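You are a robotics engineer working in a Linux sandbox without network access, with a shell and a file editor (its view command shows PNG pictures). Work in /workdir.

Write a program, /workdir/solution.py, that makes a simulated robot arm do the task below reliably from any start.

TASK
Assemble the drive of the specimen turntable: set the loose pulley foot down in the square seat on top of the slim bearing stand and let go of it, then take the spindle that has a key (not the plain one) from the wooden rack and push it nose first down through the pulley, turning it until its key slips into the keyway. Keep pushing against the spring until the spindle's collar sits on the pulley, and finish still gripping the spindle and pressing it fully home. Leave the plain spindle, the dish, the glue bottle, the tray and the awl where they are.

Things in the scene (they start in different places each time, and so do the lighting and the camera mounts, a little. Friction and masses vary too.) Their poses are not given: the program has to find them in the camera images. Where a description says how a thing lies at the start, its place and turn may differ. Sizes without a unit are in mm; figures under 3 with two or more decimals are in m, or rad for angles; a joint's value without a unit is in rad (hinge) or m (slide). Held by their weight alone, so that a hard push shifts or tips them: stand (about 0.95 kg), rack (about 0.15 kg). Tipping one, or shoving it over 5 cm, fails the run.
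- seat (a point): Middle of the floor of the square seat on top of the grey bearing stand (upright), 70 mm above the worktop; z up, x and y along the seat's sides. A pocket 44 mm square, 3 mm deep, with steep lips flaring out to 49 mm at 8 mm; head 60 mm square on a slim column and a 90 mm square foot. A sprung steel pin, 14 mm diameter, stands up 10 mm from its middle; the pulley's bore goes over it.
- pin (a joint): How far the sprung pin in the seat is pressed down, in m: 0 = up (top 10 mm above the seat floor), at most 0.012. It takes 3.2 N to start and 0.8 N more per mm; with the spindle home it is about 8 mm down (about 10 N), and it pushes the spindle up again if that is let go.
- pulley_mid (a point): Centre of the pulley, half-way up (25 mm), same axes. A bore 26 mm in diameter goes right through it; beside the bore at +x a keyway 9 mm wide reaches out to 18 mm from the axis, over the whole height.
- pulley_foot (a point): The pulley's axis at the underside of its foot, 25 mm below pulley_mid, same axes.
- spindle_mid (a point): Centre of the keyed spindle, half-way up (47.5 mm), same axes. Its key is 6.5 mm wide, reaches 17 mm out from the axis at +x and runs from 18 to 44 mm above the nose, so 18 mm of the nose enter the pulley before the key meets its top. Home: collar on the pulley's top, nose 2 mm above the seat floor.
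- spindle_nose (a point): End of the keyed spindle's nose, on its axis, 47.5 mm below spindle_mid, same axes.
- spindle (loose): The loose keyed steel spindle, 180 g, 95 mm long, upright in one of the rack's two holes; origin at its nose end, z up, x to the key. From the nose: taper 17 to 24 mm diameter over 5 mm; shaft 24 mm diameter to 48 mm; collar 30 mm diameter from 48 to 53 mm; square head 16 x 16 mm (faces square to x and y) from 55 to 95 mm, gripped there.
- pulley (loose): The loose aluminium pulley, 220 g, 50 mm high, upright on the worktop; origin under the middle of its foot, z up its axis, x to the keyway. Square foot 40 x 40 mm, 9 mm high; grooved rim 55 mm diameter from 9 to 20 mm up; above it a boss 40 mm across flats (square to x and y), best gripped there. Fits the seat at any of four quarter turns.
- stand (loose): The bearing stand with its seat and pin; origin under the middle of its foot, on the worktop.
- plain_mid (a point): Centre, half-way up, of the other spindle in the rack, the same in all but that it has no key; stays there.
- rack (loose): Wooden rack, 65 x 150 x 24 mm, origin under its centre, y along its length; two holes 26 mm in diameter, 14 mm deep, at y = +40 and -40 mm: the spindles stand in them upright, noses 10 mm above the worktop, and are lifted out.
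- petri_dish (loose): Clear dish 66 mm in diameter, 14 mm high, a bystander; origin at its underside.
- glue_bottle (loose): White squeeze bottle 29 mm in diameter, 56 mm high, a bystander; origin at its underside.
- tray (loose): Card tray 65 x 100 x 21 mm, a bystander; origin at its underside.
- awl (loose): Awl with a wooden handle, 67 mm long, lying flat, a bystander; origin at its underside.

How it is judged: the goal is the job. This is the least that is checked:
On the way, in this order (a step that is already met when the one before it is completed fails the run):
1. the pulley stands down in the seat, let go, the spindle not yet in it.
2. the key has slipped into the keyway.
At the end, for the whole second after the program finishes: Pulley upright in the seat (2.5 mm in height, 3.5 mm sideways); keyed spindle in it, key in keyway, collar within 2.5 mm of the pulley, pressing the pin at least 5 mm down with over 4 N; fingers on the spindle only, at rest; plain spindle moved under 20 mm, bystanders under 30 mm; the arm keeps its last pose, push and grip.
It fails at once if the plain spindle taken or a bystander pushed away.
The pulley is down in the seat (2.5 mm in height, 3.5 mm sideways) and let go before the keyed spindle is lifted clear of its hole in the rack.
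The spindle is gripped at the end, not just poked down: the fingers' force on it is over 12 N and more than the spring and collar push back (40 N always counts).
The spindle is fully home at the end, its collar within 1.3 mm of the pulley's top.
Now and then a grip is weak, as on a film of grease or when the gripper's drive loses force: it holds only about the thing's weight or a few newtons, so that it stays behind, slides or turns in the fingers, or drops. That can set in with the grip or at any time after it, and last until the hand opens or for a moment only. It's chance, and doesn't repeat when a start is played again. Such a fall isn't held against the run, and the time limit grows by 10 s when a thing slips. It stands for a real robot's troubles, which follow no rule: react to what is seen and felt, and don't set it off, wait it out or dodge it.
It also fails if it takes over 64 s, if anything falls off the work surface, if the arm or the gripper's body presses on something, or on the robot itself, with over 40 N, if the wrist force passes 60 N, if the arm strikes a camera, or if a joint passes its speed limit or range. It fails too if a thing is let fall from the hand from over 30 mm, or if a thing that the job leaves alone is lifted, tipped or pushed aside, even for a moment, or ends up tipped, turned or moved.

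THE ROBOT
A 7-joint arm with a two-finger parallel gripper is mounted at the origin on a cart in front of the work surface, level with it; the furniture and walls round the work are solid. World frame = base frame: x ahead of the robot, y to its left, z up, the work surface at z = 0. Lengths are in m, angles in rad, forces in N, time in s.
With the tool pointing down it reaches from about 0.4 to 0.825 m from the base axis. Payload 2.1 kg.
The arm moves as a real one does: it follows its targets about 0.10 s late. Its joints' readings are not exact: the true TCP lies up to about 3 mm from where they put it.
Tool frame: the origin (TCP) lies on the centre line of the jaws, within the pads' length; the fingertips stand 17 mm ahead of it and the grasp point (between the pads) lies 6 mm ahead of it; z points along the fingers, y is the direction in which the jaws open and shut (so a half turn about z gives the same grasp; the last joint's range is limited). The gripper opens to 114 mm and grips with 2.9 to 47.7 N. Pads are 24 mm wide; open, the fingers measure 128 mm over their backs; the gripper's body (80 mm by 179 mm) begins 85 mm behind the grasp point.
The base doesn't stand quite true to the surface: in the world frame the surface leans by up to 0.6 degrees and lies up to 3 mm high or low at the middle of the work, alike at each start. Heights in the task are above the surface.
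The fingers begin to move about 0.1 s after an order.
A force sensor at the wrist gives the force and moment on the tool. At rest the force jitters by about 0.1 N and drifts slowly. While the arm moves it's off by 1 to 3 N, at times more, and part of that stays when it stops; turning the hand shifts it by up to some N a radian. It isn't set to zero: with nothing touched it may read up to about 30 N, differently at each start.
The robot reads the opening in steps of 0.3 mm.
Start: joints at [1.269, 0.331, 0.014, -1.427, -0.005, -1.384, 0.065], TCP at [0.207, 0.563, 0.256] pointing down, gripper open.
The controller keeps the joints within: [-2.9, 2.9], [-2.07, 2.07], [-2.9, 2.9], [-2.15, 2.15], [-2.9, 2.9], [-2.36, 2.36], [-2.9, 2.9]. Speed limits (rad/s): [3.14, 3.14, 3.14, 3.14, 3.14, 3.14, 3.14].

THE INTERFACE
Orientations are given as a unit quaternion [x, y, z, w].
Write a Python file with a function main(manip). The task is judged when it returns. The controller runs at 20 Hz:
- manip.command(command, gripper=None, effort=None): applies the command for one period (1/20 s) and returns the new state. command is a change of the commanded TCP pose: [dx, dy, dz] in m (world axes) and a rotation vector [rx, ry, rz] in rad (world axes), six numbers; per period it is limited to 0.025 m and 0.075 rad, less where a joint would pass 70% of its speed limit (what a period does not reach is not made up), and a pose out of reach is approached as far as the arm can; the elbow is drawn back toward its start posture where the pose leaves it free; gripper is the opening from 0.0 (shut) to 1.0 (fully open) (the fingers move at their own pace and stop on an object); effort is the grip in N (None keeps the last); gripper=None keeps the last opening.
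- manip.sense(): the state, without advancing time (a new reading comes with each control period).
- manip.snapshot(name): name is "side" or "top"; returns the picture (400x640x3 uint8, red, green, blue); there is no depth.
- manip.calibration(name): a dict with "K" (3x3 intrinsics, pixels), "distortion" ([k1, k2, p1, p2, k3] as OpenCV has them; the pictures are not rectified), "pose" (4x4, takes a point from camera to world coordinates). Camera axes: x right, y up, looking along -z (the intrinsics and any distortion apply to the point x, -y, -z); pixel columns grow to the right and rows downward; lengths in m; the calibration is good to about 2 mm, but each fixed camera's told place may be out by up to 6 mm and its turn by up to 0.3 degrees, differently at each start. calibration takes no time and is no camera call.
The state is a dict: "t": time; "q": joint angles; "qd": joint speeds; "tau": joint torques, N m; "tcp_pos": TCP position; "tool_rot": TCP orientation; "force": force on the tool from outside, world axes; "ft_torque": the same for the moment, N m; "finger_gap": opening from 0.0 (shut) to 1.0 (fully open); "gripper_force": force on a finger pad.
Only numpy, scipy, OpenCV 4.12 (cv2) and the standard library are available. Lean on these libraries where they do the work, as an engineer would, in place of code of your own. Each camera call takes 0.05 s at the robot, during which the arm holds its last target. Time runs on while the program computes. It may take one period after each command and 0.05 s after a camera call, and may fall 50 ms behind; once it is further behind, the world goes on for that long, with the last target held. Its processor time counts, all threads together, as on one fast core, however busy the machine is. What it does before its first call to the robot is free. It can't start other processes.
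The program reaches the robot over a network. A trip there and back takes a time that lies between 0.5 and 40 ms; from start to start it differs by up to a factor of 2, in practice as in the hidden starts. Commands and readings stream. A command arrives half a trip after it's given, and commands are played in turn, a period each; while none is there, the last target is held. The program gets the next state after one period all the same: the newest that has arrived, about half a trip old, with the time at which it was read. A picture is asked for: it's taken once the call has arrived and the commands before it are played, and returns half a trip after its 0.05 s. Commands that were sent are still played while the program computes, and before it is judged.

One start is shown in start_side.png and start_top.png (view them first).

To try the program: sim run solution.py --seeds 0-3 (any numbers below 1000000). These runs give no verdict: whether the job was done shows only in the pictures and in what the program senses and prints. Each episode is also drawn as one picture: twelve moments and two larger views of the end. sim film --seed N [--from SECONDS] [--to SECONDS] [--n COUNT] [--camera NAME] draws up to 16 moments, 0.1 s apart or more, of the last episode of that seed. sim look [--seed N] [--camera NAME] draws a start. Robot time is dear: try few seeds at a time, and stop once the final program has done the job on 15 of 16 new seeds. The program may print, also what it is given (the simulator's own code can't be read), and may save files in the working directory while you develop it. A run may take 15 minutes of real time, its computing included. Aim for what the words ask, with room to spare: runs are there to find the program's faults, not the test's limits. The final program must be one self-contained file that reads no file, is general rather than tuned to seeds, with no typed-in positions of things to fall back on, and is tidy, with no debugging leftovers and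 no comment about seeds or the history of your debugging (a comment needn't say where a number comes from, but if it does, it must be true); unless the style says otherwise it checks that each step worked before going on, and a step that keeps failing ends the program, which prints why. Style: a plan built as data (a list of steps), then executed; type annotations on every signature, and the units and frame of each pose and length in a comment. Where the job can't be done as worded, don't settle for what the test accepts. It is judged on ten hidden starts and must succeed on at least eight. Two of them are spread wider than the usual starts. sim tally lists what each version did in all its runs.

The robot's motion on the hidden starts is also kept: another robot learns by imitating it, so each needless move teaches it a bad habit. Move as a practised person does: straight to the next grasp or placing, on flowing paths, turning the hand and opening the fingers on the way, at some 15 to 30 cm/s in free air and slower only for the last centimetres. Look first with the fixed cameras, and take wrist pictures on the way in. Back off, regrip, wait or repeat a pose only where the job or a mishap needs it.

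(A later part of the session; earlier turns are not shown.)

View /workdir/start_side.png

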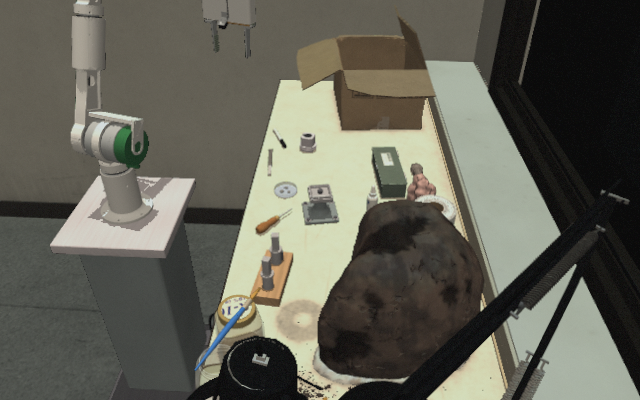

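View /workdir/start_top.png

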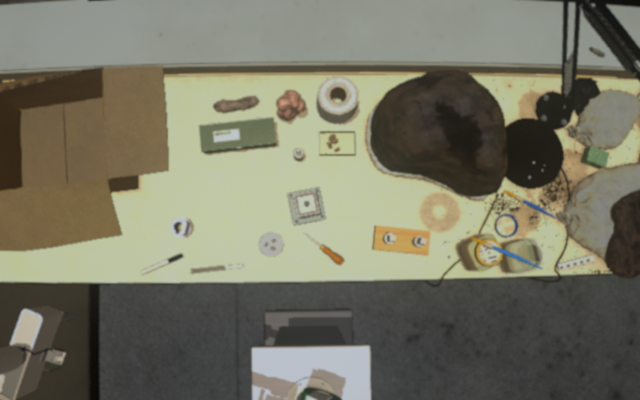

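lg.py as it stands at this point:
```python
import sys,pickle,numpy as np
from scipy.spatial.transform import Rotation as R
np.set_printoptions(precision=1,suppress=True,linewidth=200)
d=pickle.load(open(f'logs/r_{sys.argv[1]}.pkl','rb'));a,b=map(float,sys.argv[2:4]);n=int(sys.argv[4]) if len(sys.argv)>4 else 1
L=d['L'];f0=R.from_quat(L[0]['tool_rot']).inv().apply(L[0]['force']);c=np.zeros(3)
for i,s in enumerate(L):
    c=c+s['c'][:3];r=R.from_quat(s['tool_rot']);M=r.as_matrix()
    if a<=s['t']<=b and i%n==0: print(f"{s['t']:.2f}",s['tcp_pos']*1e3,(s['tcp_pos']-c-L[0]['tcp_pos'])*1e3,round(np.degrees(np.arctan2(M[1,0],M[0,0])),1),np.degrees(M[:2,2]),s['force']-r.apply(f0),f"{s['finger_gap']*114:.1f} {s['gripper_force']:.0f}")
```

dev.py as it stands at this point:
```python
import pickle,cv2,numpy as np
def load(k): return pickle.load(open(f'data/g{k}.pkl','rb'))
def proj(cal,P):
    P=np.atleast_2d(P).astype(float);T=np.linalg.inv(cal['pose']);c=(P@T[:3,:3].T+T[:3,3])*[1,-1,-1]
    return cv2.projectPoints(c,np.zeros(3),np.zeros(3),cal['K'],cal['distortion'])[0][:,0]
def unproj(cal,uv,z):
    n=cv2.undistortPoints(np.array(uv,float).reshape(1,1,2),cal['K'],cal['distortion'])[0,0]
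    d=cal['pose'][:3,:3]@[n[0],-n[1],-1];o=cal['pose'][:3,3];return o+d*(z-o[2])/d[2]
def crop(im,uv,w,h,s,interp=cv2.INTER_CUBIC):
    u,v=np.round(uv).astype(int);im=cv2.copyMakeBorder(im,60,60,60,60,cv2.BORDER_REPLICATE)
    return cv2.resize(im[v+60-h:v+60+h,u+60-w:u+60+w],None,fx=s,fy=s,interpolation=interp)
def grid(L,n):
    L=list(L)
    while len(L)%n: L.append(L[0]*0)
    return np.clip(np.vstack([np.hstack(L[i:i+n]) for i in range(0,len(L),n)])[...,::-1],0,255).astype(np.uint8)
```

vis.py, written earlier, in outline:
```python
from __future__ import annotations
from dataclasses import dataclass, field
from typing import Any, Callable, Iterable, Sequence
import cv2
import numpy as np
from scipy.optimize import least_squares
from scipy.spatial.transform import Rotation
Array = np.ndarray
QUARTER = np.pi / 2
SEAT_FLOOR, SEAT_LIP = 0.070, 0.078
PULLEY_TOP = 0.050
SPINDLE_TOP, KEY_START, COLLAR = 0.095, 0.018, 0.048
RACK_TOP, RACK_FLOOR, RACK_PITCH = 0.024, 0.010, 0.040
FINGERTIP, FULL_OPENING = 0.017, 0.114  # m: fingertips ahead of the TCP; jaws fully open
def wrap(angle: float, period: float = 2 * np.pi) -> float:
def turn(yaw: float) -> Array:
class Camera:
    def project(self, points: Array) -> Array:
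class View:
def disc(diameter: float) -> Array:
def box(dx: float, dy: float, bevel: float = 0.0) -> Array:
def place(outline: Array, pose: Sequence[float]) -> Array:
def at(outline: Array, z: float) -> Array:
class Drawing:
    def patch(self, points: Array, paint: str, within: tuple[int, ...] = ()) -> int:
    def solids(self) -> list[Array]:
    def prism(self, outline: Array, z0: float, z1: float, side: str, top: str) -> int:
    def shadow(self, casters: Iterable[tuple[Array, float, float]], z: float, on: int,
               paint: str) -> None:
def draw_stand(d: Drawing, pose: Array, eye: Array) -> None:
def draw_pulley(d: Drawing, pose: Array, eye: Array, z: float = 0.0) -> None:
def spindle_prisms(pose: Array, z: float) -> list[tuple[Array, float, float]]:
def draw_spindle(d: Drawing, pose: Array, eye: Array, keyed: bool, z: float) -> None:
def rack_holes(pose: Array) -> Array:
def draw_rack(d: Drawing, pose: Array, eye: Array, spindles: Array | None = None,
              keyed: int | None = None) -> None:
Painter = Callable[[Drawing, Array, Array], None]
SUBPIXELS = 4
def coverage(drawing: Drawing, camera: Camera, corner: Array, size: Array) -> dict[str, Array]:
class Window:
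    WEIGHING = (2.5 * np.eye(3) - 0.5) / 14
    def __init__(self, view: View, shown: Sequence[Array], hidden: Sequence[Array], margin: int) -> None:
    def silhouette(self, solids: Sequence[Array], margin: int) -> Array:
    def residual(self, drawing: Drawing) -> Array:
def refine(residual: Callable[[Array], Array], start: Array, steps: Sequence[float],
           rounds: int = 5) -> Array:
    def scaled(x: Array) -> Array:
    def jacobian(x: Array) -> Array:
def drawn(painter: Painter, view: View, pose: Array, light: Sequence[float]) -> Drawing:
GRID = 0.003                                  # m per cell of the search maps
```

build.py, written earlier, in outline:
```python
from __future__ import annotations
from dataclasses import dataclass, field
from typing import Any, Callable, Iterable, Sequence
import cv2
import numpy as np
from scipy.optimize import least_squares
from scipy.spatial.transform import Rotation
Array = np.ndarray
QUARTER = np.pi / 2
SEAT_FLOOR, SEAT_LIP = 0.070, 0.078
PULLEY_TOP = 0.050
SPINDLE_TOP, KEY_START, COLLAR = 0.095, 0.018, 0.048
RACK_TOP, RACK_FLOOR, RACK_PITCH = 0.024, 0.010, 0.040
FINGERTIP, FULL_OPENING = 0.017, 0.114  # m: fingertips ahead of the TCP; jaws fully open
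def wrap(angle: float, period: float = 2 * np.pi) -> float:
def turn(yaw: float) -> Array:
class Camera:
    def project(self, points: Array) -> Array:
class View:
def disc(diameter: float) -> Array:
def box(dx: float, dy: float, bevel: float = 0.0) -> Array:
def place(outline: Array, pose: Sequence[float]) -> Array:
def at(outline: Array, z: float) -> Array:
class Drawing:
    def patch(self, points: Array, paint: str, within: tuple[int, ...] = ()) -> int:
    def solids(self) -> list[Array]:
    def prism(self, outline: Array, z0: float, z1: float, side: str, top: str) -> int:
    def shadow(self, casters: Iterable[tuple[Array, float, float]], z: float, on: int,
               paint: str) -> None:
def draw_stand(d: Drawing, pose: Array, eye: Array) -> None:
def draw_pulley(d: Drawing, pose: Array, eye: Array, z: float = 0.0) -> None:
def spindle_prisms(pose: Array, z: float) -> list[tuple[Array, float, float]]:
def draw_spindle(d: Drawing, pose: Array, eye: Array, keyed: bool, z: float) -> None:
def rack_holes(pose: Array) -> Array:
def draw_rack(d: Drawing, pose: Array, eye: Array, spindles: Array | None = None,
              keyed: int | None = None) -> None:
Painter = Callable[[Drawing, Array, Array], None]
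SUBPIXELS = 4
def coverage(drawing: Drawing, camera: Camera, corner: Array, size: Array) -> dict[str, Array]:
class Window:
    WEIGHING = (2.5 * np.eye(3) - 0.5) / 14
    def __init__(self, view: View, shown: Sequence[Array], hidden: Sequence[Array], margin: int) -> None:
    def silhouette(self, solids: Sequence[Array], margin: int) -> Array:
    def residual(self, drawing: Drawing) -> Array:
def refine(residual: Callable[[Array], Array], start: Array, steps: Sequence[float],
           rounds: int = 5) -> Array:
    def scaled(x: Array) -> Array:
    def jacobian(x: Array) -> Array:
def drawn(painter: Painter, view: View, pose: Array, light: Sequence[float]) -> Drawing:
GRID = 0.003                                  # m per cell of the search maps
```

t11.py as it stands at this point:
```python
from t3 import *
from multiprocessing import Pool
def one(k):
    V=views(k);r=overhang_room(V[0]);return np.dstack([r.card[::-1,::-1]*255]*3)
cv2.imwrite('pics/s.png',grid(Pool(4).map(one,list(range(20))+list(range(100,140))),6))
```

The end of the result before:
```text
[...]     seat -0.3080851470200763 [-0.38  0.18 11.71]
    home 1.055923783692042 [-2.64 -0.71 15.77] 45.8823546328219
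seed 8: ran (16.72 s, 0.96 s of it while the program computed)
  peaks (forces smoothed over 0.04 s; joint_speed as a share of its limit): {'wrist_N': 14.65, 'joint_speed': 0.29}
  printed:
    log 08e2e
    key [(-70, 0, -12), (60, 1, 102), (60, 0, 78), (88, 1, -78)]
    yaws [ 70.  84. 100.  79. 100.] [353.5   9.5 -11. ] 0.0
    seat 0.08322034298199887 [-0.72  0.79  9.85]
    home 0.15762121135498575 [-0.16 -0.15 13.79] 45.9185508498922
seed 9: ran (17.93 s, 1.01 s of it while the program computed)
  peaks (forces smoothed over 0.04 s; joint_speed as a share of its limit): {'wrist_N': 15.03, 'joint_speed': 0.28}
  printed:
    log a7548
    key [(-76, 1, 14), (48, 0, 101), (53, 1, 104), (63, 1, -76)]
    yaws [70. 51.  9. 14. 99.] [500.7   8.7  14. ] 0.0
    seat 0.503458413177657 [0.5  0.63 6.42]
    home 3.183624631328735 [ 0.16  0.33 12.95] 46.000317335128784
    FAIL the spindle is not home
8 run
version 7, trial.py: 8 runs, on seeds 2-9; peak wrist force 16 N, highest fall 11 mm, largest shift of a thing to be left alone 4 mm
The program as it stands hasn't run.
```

```bash
cd /workdir; python lg.py 8fe23 9.6 12.2; echo; python lg.py a7548 10 18 3; cat > ends.py <<'E'
import sys
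from dev import *
from vis import *
A=[]
for n in sys.argv[1:]:
    d=pickle.load(open(f'logs/r_{n}.pkl','rb'));P=d['P'];tcp=P[-1][1]['tcp_pos']
    V=[View(Camera(**d['cal'][c],blur=b),p[2].astype(np.float32)) for c,b,p in zip(('top','side'),(.85,.6),P[:2])]
    S=find_stand(*V);K=find_rack(S);mv=[]
    for f,p in zip(K,P[-2:]):
        pt=lambda dr,pose,eye: dr.prism(place(box(.065,.15),pose),0,RACK_TOP,'wood side','wood')
        g=[]
        for im in(f.view.image,p[2].astype(np.float32)):
            e=Fit(View(f.view.camera,im),pt,f.pose.copy(),f.light);e.polish(.02,rounds=8);e.polish(.01);g.append(e.pose)
        mv.append(((g[1]-g[0])*[1e3,1e3,57.3]).round(1))
    print(n,'rack moved',*mv)
    im=crop(P[-1][2],proj(d['cal']['side'],tcp-[0,0,.04])[0],30,45,6).copy();cv2.putText(im,n,(5,20),0,.7,(255,0,0),2);A.append(im)
cv2.imwrite('pics/s.png',grid(A,min(5,len(A))))
E
python ends.py e67f6 92fe5 8ac0b 08dfe 8fe23 43a37 798b2 fb914 08e2e a7548
```

View /workdir/pics/s.png

```text
9.61 [ 477.3 -202.9  123.4] [ 4.  -2.8 22.9] -11.5 [ 0.2 -0.7] [-6.2 -5.8 -0. ] 39.9 0
9.66 [ 476.7 -203.9  115.4] [ 3.4 -3.8 22.1] -11.5 [ 0.2 -0.6] [-6.8 -5.2  1.1] 39.9 0
9.71 [ 476.6 -203.8  107.7] [ 3.3 -3.8 20.5] -11.4 [ 0.2 -0.6] [-6.8 -4.5  2.2] 39.9 0
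9.76 [ 476.7 -203.7  100.7] [ 3.3 -3.6 18.2] -11.4 [ 0.1 -0.6] [-7.5 -4.7  0.9] 39.9 0
9.81 [ 476.7 -203.3   94.6] [ 3.4 -3.3 15.2] -11.4 [ 0.1 -0.6] [-6.  -5.4  0.2] 39.9 0
9.86 [ 476.5 -202.8   89.7] [ 3.2 -2.7 12. ] -11.4 [ 0.1 -0.6] [-7.7 -5.   0.8] 39.9 0
9.91 [ 476.4 -202.2   86.3] [ 3.  -2.2  9.1] -11.4 [-0.  -0.5] [-7.7 -4.6  0.2] 39.9 0
9.96 [ 476.3 -201.7   84.3] [ 3.  -1.6  7.1] -11.4 [-0.  -0.5] [-7.1 -5.2  0. ] 39.9 0
10.01 [ 476.4 -201.3   83.4] [ 3.1 -1.2  6.2] -11.5 [-0.1 -0.5] [-6.7 -4.6  0.2] 39.9 0
10.06 [ 476.5 -201.    83. ] [ 3.1 -1.   5.8] -11.4 [-0.1 -0.5] [-7.1 -4.3 -0.1] 39.9 0
10.11 [ 476.5 -200.8   82.6] [ 3.2 -0.7  5.4] -11.4 [-0.1 -0.5] [-6.9 -4.3 -0.3] 39.9 0
10.16 [ 476.4 -200.5   82.3] [ 3.1 -0.5  5.1] -11.4 [-0.1 -0.5] [-7.  -4.4  0.2] 37.0 0
10.21 [ 476.4 -200.2   82. ] [ 3.1 -0.1  4.8] -11.4 [-0.2 -0.5] [-6.4 -3.8  0.4] 31.6 0
10.26 [ 476.4 -199.9   81.7] [3.1 0.2 4.5] -11.4 [-0.2 -0.5] [-6.8 -4.1  0.9] 25.3 1
10.31 [ 476.5 -199.6   82. ] [3.2 0.4 4.8] -11.4 [-0.2 -0.5] [-6.5 -3.3  8.4] 18.7 5
10.36 [ 476.5 -200.1   82.2] [ 3.2 -0.1  5. ] -11.4 [-0.3 -0.5] [-6.9 -4.4  7.7] 15.8 47
10.41 [ 476.5 -200.3   82.2] [ 3.1 -0.2  5. ] -11.4 [-0.3 -0.5] [-7.2 -4.   7.5] 15.8 47
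10.46 [ 476.5 -200.2   82.2] [1.8 0.4 3.1] -11.3 [-0.3 -0.5] [-7.1 -4.4  6.5] 15.8 47
10.51 [ 476.5 -200.2   82.3] [0.4 1.  0.7] -11.3 [-0.3 -0.5] [-7.3 -4.7  2.5] 15.8 47
10.56 [ 476.6 -200.1   82.4] [ 0.7  1.  -0.5] -11.4 [-0.3 -0.5] [-6.5 -4.6 -2.2] 15.8 47
10.61 [ 476.6 -200.2   83.3] [ 1.   0.8 -2.2] -11.4 [-0.2 -0.5] [-7.1 -4.4 -1.8] 15.8 47
10.66 [ 476.  -200.    84.9] [ 0.6  0.9 -4.6] -11.4 [-0.3 -0.5] [-7.1 -4.6 -2.1] 15.8 47
10.71 [ 475.4 -199.9   88. ] [ 0.3  0.9 -7.1] -11.4 [-0.3 -0.4] [-6.4 -4.8 -2.7] 15.8 47
10.76 [ 475.4 -200.    92.8] [ 0.5  0.7 -9.1] -11.4 [-0.3 -0.4] [-6.8 -5.3 -3.2] 15.8 47
10.81 [ 475.6 -200.2   99.2] [  0.9   0.4 -10.8] -11.5 [-0.3 -0.4] [-6.2 -5.2 -3.3] 15.8 46
10.86 [ 475.8 -200.4  106.9] [  1.4   0.1 -12.2] -11.5 [-0.3 -0.5] [-6.8 -4.1 -2.3] 16.1 15
10.91 [ 476.  -200.5  115.6] [  1.8  -0.1 -13.5] -11.5 [-0.2 -0.5] [-7.5 -4.7 -1.6] 16.1 12
10.96 [ 475.9 -200.5  125. ] [  1.9  -0.2 -14.4] -11.5 [-0.2 -0.5] [-5.5 -4.7 -0.9] 16.1 12
11.01 [ 475.8 -200.5  135. ] [  2.   -0.2 -14.8] -11.5 [-0.2 -0.4] [-7.1 -3.3 -0.7] 16.1 12
11.06 [ 475.7 -200.5  145.4] [  2.   -0.6 -14.6] -11.5 [-0.2 -0.5] [-7.5 -2.1  0.7] 10.1 0
11.11 [ 476.  -200.6  155.9] [ 2.6 -0.8 -3.8] -11.5 [-0.2 -0.5] [-7.2 -4.3  1.1] 3.4 0
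11.16 [ 477.  -200.7  162.6] [ 3.6 -0.9  2.8] -11.5 [ 0.  -0.5] [-6.7 -4.5  2.1] 1.1 0
11.21 [ 476.7 -200.4  164.4] [ 3.3 -0.6  4.6] -11.5 [-0.  -0.5] [-7.1 -4.5  0.5] 0.6 0
11.26 [ 476.  -200.1  164.4] [ 2.5 -0.3  4.7] -11.5 [-0.2 -0.5] [-7.  -4.   0.3] 0.6 0
11.31 [ 475.8 -200.   164.3] [ 2.4 -0.2  4.6] -11.5 [-0.2 -0.4] [-6.9 -4.2 -0.1] 0.6 0
11.36 [ 476.1 -200.2  164.3] [ 2.7 -0.4  4.5] -11.5 [-0.2 -0.5] [-7.2 -4.3 -0. ] 0.6 0
11.41 [ 476.3 -200.3  164.2] [ 2.9 -0.5  4.5] -11.5 [-0.2 -0.5] [-7.  -4.   0.1] 0.6 0
11.46 [ 476.4 -200.3  164.3] [ 2.9 -0.5  4.6] -11.5 [-0.2 -0.5] [-6.7 -4.   0.2] 0.6 0
11.51 [ 476.5 -200.4  164.4] [ 3.  -0.6  4.7] -11.5 [-0.2 -0.5] [-6.6 -4.  -0. ] 0.6 0
11.56 [ 476.6 -200.5  164.6] [ 3.1 -0.7  4.8] -11.5 [-0.2 -0.5] [-7.  -4.1  0.1] 0.6 0

10.07 [ 390.7 -315.8  107.7] [ 2.7 -3.6 20.1] 14.0 [ 0.2 -0.5] [-2.9 -7.   0.3] 39.9 0
10.22 [ 390.7 -314.7   90. ] [ 2.7 -2.6 11.7] 14.0 [ 0.1 -0.4] [-1.9 -6.1 -0.6] 39.9 0
10.38 [ 390.9 -313.4   83.9] [ 2.9 -1.3  6.1] 14.0 [ 0.  -0.3] [-1.2 -6.9 -0.3] 39.9 0
10.53 [ 391.1 -312.8   82.9] [ 3.1 -0.6  5.1] 14.0 [-0.  -0.3] [-1.7 -7.1 -0.2] 37.0 0
10.68 [ 391.4 -312.4   82.2] [ 3.3 -0.2  4.3] 14.1 [-0.1 -0.3] [-1.6 -7.5  1.2] 18.7 1
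10.82 [ 391.5 -312.7   82.2] [2.3 0.4 2.4] 14.0 [-0.1 -0.3] [-1.6 -6.8  2.9] 15.8 46
10.97 [ 391.  -312.6   84.3] [ 1.   1.1 -1.9] 14.0 [-0.1 -0.3] [-1.4 -7.3 -1. ] 15.8 46
11.12 [ 389.8 -312.2   94.1] [ 0.5  1.  -8.5] 13.9 [-0.2 -0.2] [-2.3 -6.7 -1.1] 15.8 46
11.28 [ 390.3 -312.6  116.5] [  1.5   0.2 -13.3] 13.9 [-0.1 -0.3] [-0.8 -6.  -2.3] 15.8 46
11.43 [ 390.  -312.3  146.1] [  1.4  -0.7 -14.6] 13.9 [-0.1 -0.2] [-1.8 -7.9 -2.2] 15.8 46
11.57 [ 390.3 -310.3  175.9] [ -4.1  -9.2 -11.3] 14.8 [-0.2 -0.3] [-3.  -9.8 -0. ] 15.8 46
11.72 [ 398.8 -296.1  198.5] [ -7.7 -15.9  -4.1] 19.5 [-0.1 -0.2] [-2.  -6.5 -3.3] 15.8 46
11.88 [ 412.9 -272.   209. ] [-10.2 -20.5   2.5] 27.6 [-0.1 -0.2] [-2.  -6.6  1.3] 16.1 15
12.03 [ 432.2 -241.6  212.6] [-10.5 -23.9   6.1] 37.9 [-0.  -0.1] [ 0.6 -5.8  0.6] 15.8 46
12.18 [ 453.8 -206.9  212.7] [ -9.9 -25.4   6.2] 49.7 [ 0.2 -0.1] [-0.6 -3.8 -2.8] 15.8 46
12.32 [ 472.3 -169.3  212.4] [-12.2 -23.8   5.9] 62.1 [-0.1  0.1] [ 0.2  0.4 -1.2] 15.8 46
12.47 [ 492.4 -132.9  212.6] [-11.3 -20.3   6.1] 74.1 [-0.2  0.2] [-1.9  3.  -1.5] 15.8 46
12.62 [ 511.6 -102.5  212.5] [ -7.7 -17.1   7.8] 84.5 [0.  0.2] [ 0.3  4.7 -2.9] 15.8 46
12.78 [525.2 -78.4 208.5] [ -5.  -11.7  10.5] 92.5 [-0.1  0.2] [-0.3  0.9 -3.6] 15.8 46
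12.93 [533.5 -63.8 201.6] [-1.1 -4.6  8.7] 97.3 [-0.1  0.3] [-1.3  3.1 -1.4] 15.8 46
13.07 [536.4 -59.3 198.2] [ 1.8 -0.2  5.7] 98.7 [-0.2  0.3] [-2.2  4.  -1.4] 15.8 46
13.22 [537.  -59.9 197.3] [ 2.4 -0.9  7. ] 98.7 [-0.2  0.2] [-2.2  2.2 -1.5] 15.8 46
13.38 [538.4 -59.9 194.9] [ 3.7 -0.8  7.9] 98.7 [-0.   0.2] [-2.6  2.9 -1.6] 15.8 46
13.53 [537.8 -59.8 191.9] [ 3.1 -0.7  8.2] 98.7 [-0.2  0.3] [-2.   3.9 -1.3] 15.8 46
13.68 [537.  -59.6 187.7] [ 2.4 -0.5  7.3] 98.7 [-0.3  0.3] [-1.9  3.3 -1.8] 15.8 46
13.82 [537.5 -59.6 184. ] [ 2.8 -0.5  6.9] 98.7 [-0.2  0.3] [-2.   3.1 -1.6] 15.8 46
13.97 [537.5 -59.6 180.5] [ 2.8 -0.5  6.7] 98.7 [-0.2  0.3] [-1.5  3.3 -1.2] 15.8 46
14.12 [537.5 -59.6 177.1] [ 2.8 -0.5  6.6] 98.7 [-0.2  0.3] [-2.1  3.4 -1.1] 15.8 46
14.28 [537.5 -59.6 173.8] [ 2.8 -0.5  6.6] 98.7 [-0.2  0.3] [-2.2  3.6 -1.7] 15.8 46
14.43 [537.5 -59.6 170.5] [ 2.8 -0.5  6.6] 98.7 [-0.2  0.3] [-1.7  2.9 -1.3] 15.8 46
14.57 [537.5 -59.6 166.9] [ 2.8 -0.6  7.6] 98.7 [-0.2  0.3] [-1.5  3.3 -1.4] 15.8 46
14.72 [537.5 -59.6 161.7] [ 2.8 -0.5  7.7] 98.7 [-0.2  0.3] [-2.5  3.6 -1.6] 15.8 46
14.88 [537.4 -59.6 156.5] [ 2.8 -0.5  7.4] 98.7 [-0.2  0.3] [-2.4  3.2  1.5] 15.8 46
15.03 [537.4 -59.6 153.7] [ 2.8 -0.5  8. ] 98.7 [-0.2  0.3] [-1.6  4.   4. ] 15.8 46
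15.18 [537.4 -59.6 151.1] [ 2.8 -0.5  7.5] 98.7 [-0.2  0.3] [-1.5  3.6  6.3] 15.8 46
15.32 [537.5 -59.6 149.6] [ 2.8 -0.5  7.5] 98.7 [-0.2  0.3] [-2.6  3.7  6.8] 15.8 46
15.47 [537.5 -59.7 148.7] [ 2.9 -0.6  8.1] 98.7 [-0.2  0.2] [-3.2  4.  10.4] 15.8 46
15.62 [537.5 -59.7 148.6] [ 2.9 -0.6  8.8] 98.8 [-0.1  0.2] [-4.1  4.3 14.7] 15.8 46
15.78 [537.5 -59.7 148.6] [ 2.9 -0.6  6.2] 98.8 [-0.1  0.2] [-3.5  4.3 14.3] 15.8 46
15.93 [537.4 -59.6 148.7] [ 2.8 -0.6  6.3] 98.7 [-0.1  0.2] [-1.8  4.  11.3] 15.8 46
16.07 [537.3 -59.6 148.7] [ 2.8 -0.6  6.3] 98.7 [-0.1  0.2] [-1.9  3.9 10.5] 15.8 46
16.23 [537.3 -59.6 148.7] [ 2.8 -0.6  6.3] 98.7 [-0.1  0.2] [-1.9  3.8 10.4] 15.8 46
16.38 [537.3 -59.6 148.7] [ 2.8 -0.6  6.3] 98.7 [-0.1  0.2] [-2.   3.8 10.1] 15.8 46
e67f6 rack moved [-0.   0.   0.1] [ 0.  -0.1  0.1]
92fe5 rack moved [-0.  -0.1 -0.1] [-0.  0. -0.]
8ac0b rack moved [-0.7  0.9  0.7] [ 1.3  2.4 -0.6]
08dfe rack moved [-0.2  0.1  0.3] [-0.3  0.2  0.3]
8fe23 rack moved [0.3 0.7 0. ] [-1.9  0.1  0.6]
43a37 rack moved [-0.5  0.5 -0.6] [-1.   0.8 -0.7]
798b2 rack moved [ 0.1  0.  -0. ] [ 0.1  0.3 -0.1]
fb914 rack moved [-0.2 -0.   0.1] [-0.2  0.3  0.2]
08e2e rack moved [-1.6  0.8  1.6] [-1.7  1.1  1.4]
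a7548 rack moved [-0.7  1.2 -0.9] [-0.7  1.3 -0.9]
```

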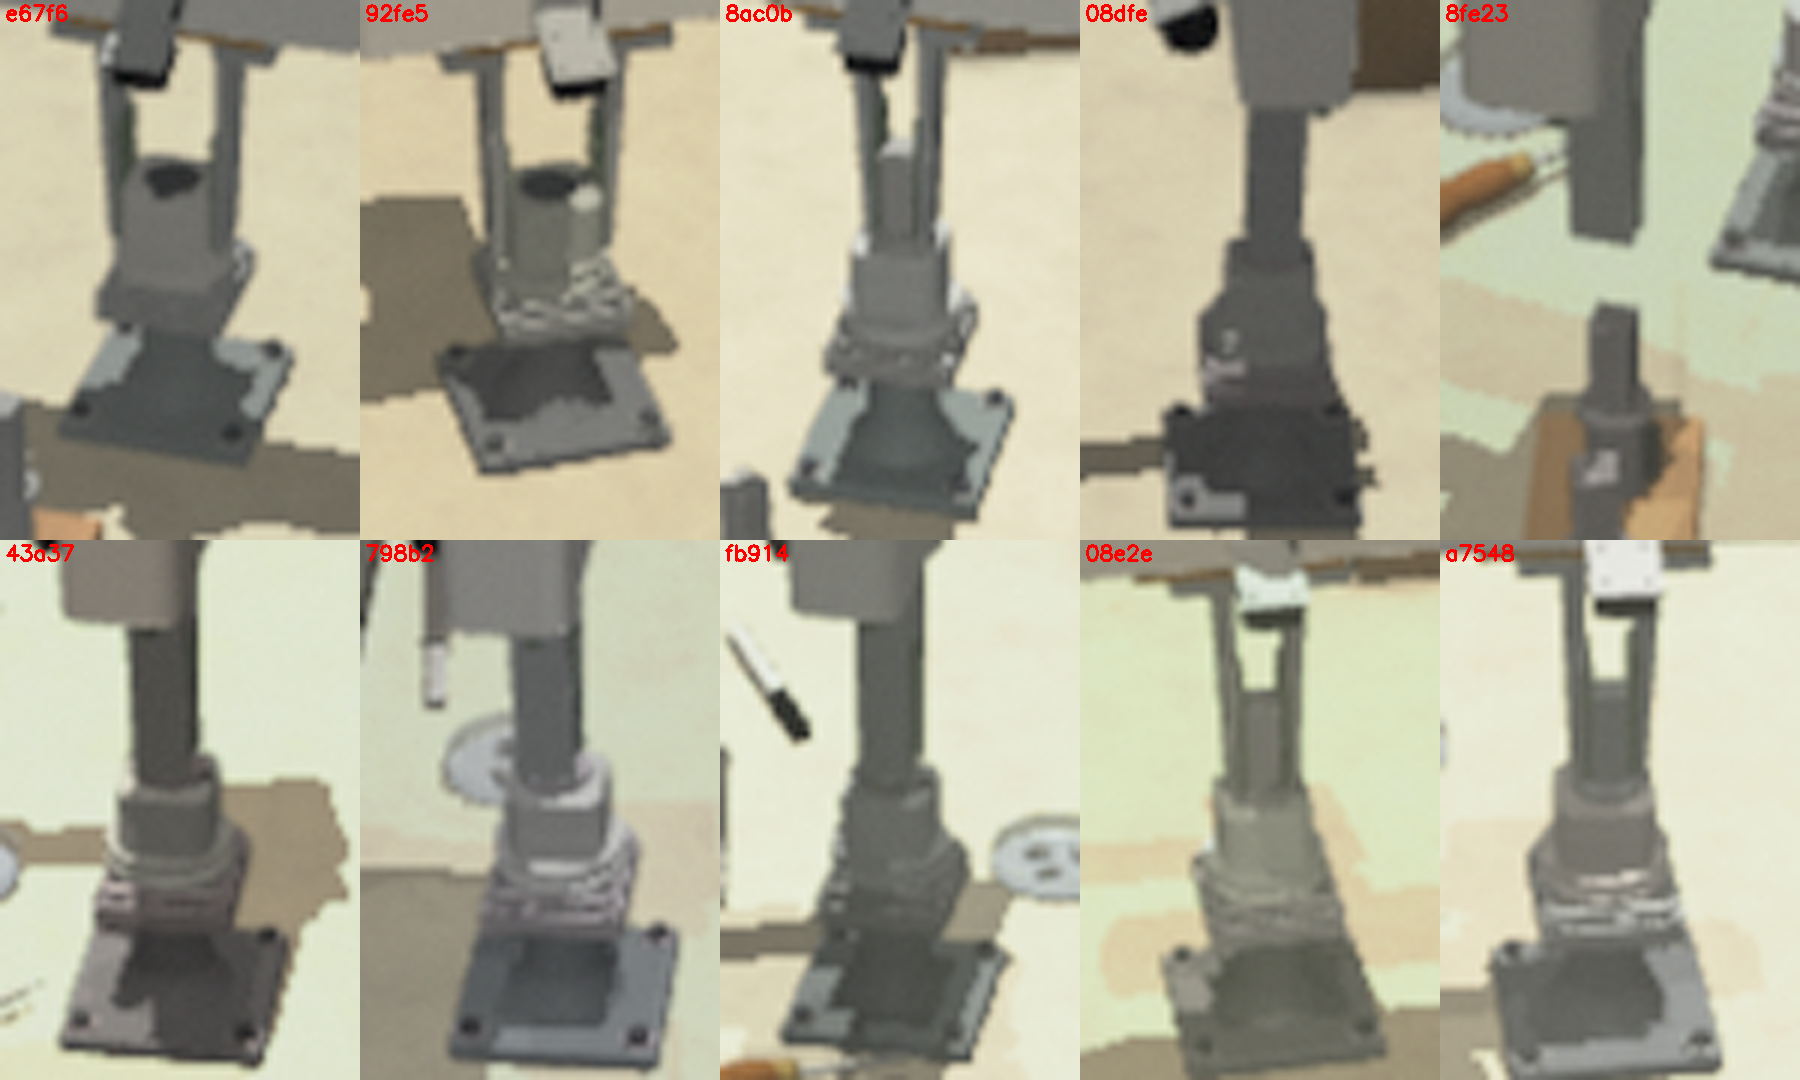

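```bash
cd /workdir; cat > ev.py <<'E'
import sys,pickle,glob,numpy as np
for f in ([f'logs/r_{n}.pkl' for n in sys.argv[1:]] or glob.glob('logs/r_*.pkl')):
    L=pickle.load(open(f,'rb'))['L'];g=1;on=None;out=[]
    for s in L:
        if s['g'] is not None:g=s['g']
        if g>0: on=None;continue
        if on is None and s['gripper_force']>40: on=s['t']
        if on and s['gripper_force']<40: out.append((round(s['t']-on,2),round(s['gripper_force']),round(s['finger_gap']*114,1)))
    if out: print(f,out[:12])
E
python ev.py; cat > t12.py <<'E'
from dev import *
import build as B,io,contextlib
from vis import *
np.set_printoptions(precision=1,suppress=True,linewidth=200)
for n in 'e67f6 92fe5 8ac0b 08dfe 8fe23 43a37 798b2 fb914 08e2e a7548'.split():
    d=pickle.load(open(f'logs/r_{n}.pkl','rb'));P=d['P'];cams=[Camera(**d['cal'][c],blur=b) for c,b in(('top',.85),('side',.6))]
    vw=lambda i:[View(c,p[2].astype(np.float32)) for c,p in zip(cams,P[i:i+2])]
    with contextlib.redirect_stdout(io.StringIO()):
        S=find_stand(*vw(0));K=find_rack(S);Pu=find_pulley(S,[S[0].pose[:2]]);sp,_=find_keyed_spindle(K,.5);sv=Survey(cams)
        for a in(("stand",S,.05),("pulley",Pu,.04),("spindle",sp,.07)):sv.add_part(*a)
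        o=[]
        for i in range(2,len(P),2):
            s=P[i+1][1];sv.add_hand(vw(i),s['tcp_pos'],Rotation.from_quat(s['tool_rot']),s['finger_gap']*.114)
            o+=[sv.worktop(np.array([[.5,.25],[.53,0],[.45,-.2]]))*1e3]
    print(n,*o,sv.misses.reshape(2,-1,2)[:,3:].ravel()*.4)
E
python t12.py; python lg.py 08e2e 9.7 11
```

```text
logs/r_8fe23.pkl [(0.15, 29, 39.9), (0.2, 27, 39.9), (0.25, 27, 39.9), (0.3, 27, 39.9), (0.35, 28, 39.9), (0.4, 28, 39.9), (0.45, 28, 39.9), (0.5, 28, 39.9), (0.55, 28, 39.9), (0.6, 28, 39.9), (0.65, 28, 39.9), (0.7, 28, 39.9)]
logs/r_a7548.pkl [(1.15, 15, 16.1)]
e67f6 [ 0.5 -0.4 -1.1] [ 0.5 -0.5 -1.2] [-0.1 -0.1  0.1  0.6  0.   0.   0.2 -0. ]
92fe5 [ 0.5 -0.5 -1.5] [ 0.8 -0.2 -1.1] [-0.2  0.1  0.3 -0.2 -0.1 -0.1  0.1 -0. ]
8ac0b [ 0.9  0.1 -0.6] [ 0.1 -0.6 -1.3] [ 0.2 -0.6 -1.3] [ 0.3  0.2 -0.2 -0.3 -0.1  0.7 -0.  -0.   0.   0.3  0.2 -0.1]
08dfe [0.2 0.6 1. ] [0.3 0.7 1.1] [0.5 0.9 1.2] [-0.3  0.2  0.2  0.5  0.1 -0.1 -0.1 -0.2  0.3  0.   0.3 -0.1]
8fe23 [-0.  -1.5 -2.8] [ 0.5 -0.8 -2.1] [ 1.1  0.  -1. ] [ 1.4  0.3 -0.6] [-0.8  0.8  0.  -0.1  0.2 -0.3  0.2 -0.3 -0.3  0.2 -0.1  0.2  0.1 -0.2  0.1 -0.2]
43a37 [-0.1 -1.2 -2.3] [ 0.1 -0.9 -1.8] [ 0.3 -0.6 -1.6] [-0.7  1.   0.1 -0.2  0.2 -0.2 -0.2 -0.   0.3  0.1  0.1  0.1]
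798b2 [0.4 0.5 0.7] [0.3 0.5 0.6] [0. 0. 0.] [ 0.1  0.2  0.1 -0.5 -1.3  0.5 -0.2 -0.   0.2 -0.   0.1  0.1]
fb914 [ 0.6  0.2 -0.1] [0.6 0.4 0.2] [0.9 0.7 0.5] [-0.8  0.1  0.1 -0.1  0.3 -0.2 -0.1 -0.2  0.   0.2 -0.1 -0. ]
08e2e [ 0.1 -0.5 -1.1] [ 0.2 -0.4 -1. ] [ 0.1 -0.4 -1. ] [-0.5  0.1  0.2  2.3  0.1 -0.1 -0.  -0.2  0.2 -0.   0.2  0.1]
a7548 [ 0.9 -0.1 -1. ] [ 1.4  0.3 -0.6] [ 1.6  0.6 -0.3] [ 1.7  0.8 -0. ] [-0.1  0.4 -0.6 -0.2  0.3  0.1  0.3  0.1 -0.1  0.2  0.2 -0.3  0.1 -0.   0.1 -0. ]
9.72 [ 450.5 -159.4   83.3] [ 2.3 -1.   5.2] 78.8 [ 0. -0.] [ 0.6 -0.5  0.5] 39.9 0
9.78 [ 450.7 -159.2   83.1] [ 2.5 -0.7  5.1] 78.9 [ 0. -0.] [ 1.  -0.4  0.4] 39.9 0
9.82 [ 450.8 -159.    83. ] [ 2.6 -0.5  4.9] 78.9 [ 0. -0.] [ 1.2 -0.5  0.5] 37.0 0
9.88 [ 450.9 -158.8   82.9] [ 2.7 -0.4  4.8] 78.9 [ 0. -0.] [ 1.  -0.3  0.3] 31.6 0
9.93 [ 450.9 -158.7   82.7] [ 2.7 -0.2  4.7] 79.0 [-0. -0.] [ 0.9 -0.2  0.1] 25.3 0
9.97 [ 451.9 -158.8   82.7] [ 3.7 -0.4  4.6] 79.0 [ 0.2 -0.1] [ 0.9 -0.8  0.7] 18.7 0
10.03 [ 452.4 -158.9   82.7] [ 4.2 -0.4  4.6] 79.1 [ 0.2 -0.1] [ 1.5 -1.  -0. ] 15.8 46
10.07 [ 452.4 -158.9   82.7] [ 4.2 -0.4  4.6] 79.1 [ 0.2 -0.1] [ 0.8 -0.7  2. ] 15.8 46
10.12 [ 452.4 -158.9   82.7] [2.8 0.1 2.7] 79.0 [ 0.2 -0.1] [ 1.2 -0.5  2.7] 15.8 46
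10.18 [ 452.3 -158.9   82.7] [1.3 0.6 0.2] 79.0 [ 0.1 -0.1] [ 1.8 -0.8  0.6] 15.8 46
10.22 [ 450.9 -158.4   82.9] [ 0.1  1.  -0.9] 79.0 [-0.1 -0. ] [ 0.8 -0.6 -2. ] 15.8 46
10.28 [ 450.1 -158.3   84. ] [-0.4  0.9 -2.5] 79.0 [-0.2 -0. ] [ 1.2  0.5 -1.3] 15.8 46
10.32 [ 450.1 -158.5   86. ] [-0.2  0.7 -4.5] 79.0 [-0.2 -0. ] [ 1.8  0.  -2.7] 15.8 46
10.38 [ 450.1 -158.5   89.5] [ 0.1  0.6 -6.5] 79.0 [-0.2 -0. ] [ 1.4  0.2 -2.4] 15.8 46
10.43 [ 450.2 -158.7   94.4] [ 0.4  0.3 -8.5] 78.9 [-0.1 -0. ] [ 0.2  1.  -2.5] 15.8 46
10.47 [ 450.4 -158.9  100.7] [  0.9   0.  -10.3] 78.9 [-0.1 -0. ] [ 0.7  0.4 -2.9] 15.8 46
10.53 [ 450.7 -159.   108.3] [  1.3  -0.2 -11.9] 78.9 [-0.1 -0.1] [ 0.4  0.4 -2.7] 15.8 46
10.57 [ 450.6 -159.   116.7] [  1.5  -0.3 -13.3] 78.9 [-0.1 -0. ] [ 0.1 -0.8 -2. ] 15.8 46
10.62 [ 450.5 -159.   126. ] [  1.6  -0.3 -14.3] 78.9 [-0.1 -0. ] [ 1.1  0.1 -0.8] 15.8 46
10.68 [ 450.4 -158.9  136. ] [  1.7  -0.3 -14.8] 78.9 [-0.1 -0. ] [ 0.9  1.5 -0.9] 15.8 46
10.72 [ 450.3 -158.9  146.3] [  1.7  -0.8 -14.6] 78.9 [-0.1 -0. ] [ 1.3 -0.2 -1.7] 15.8 46
10.78 [ 450.2 -158.7  156.6] [  1.   -3.  -13.9] 78.9 [-0.1 -0. ] [ 1.4 -0.4 -2.5] 15.8 46
10.82 [ 450.3 -158.2  166.5] [ -0.4  -6.5 -12.9] 78.9 [-0.1 -0. ] [ 0.   0.  -1.4] 15.8 46
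10.88 [ 450.5 -157.3  176. ] [ -2.3 -11.3 -11.3] 79.0 [-0.1 -0.1] [ 1.  -0.3 -2.9] 15.8 46
10.93 [ 451.4 -154.5  184.8] [ -4.  -15.5  -9.1] 79.2 [-0.1 -0.1] [-1.5 -0.9 -2.1] 15.8 46
10.97 [ 452.9 -150.   192.4] [ -5.5 -19.3  -6.6] 79.5 [-0.1 -0.1] [-1.5 -0.1 -1.3] 15.8 46
```

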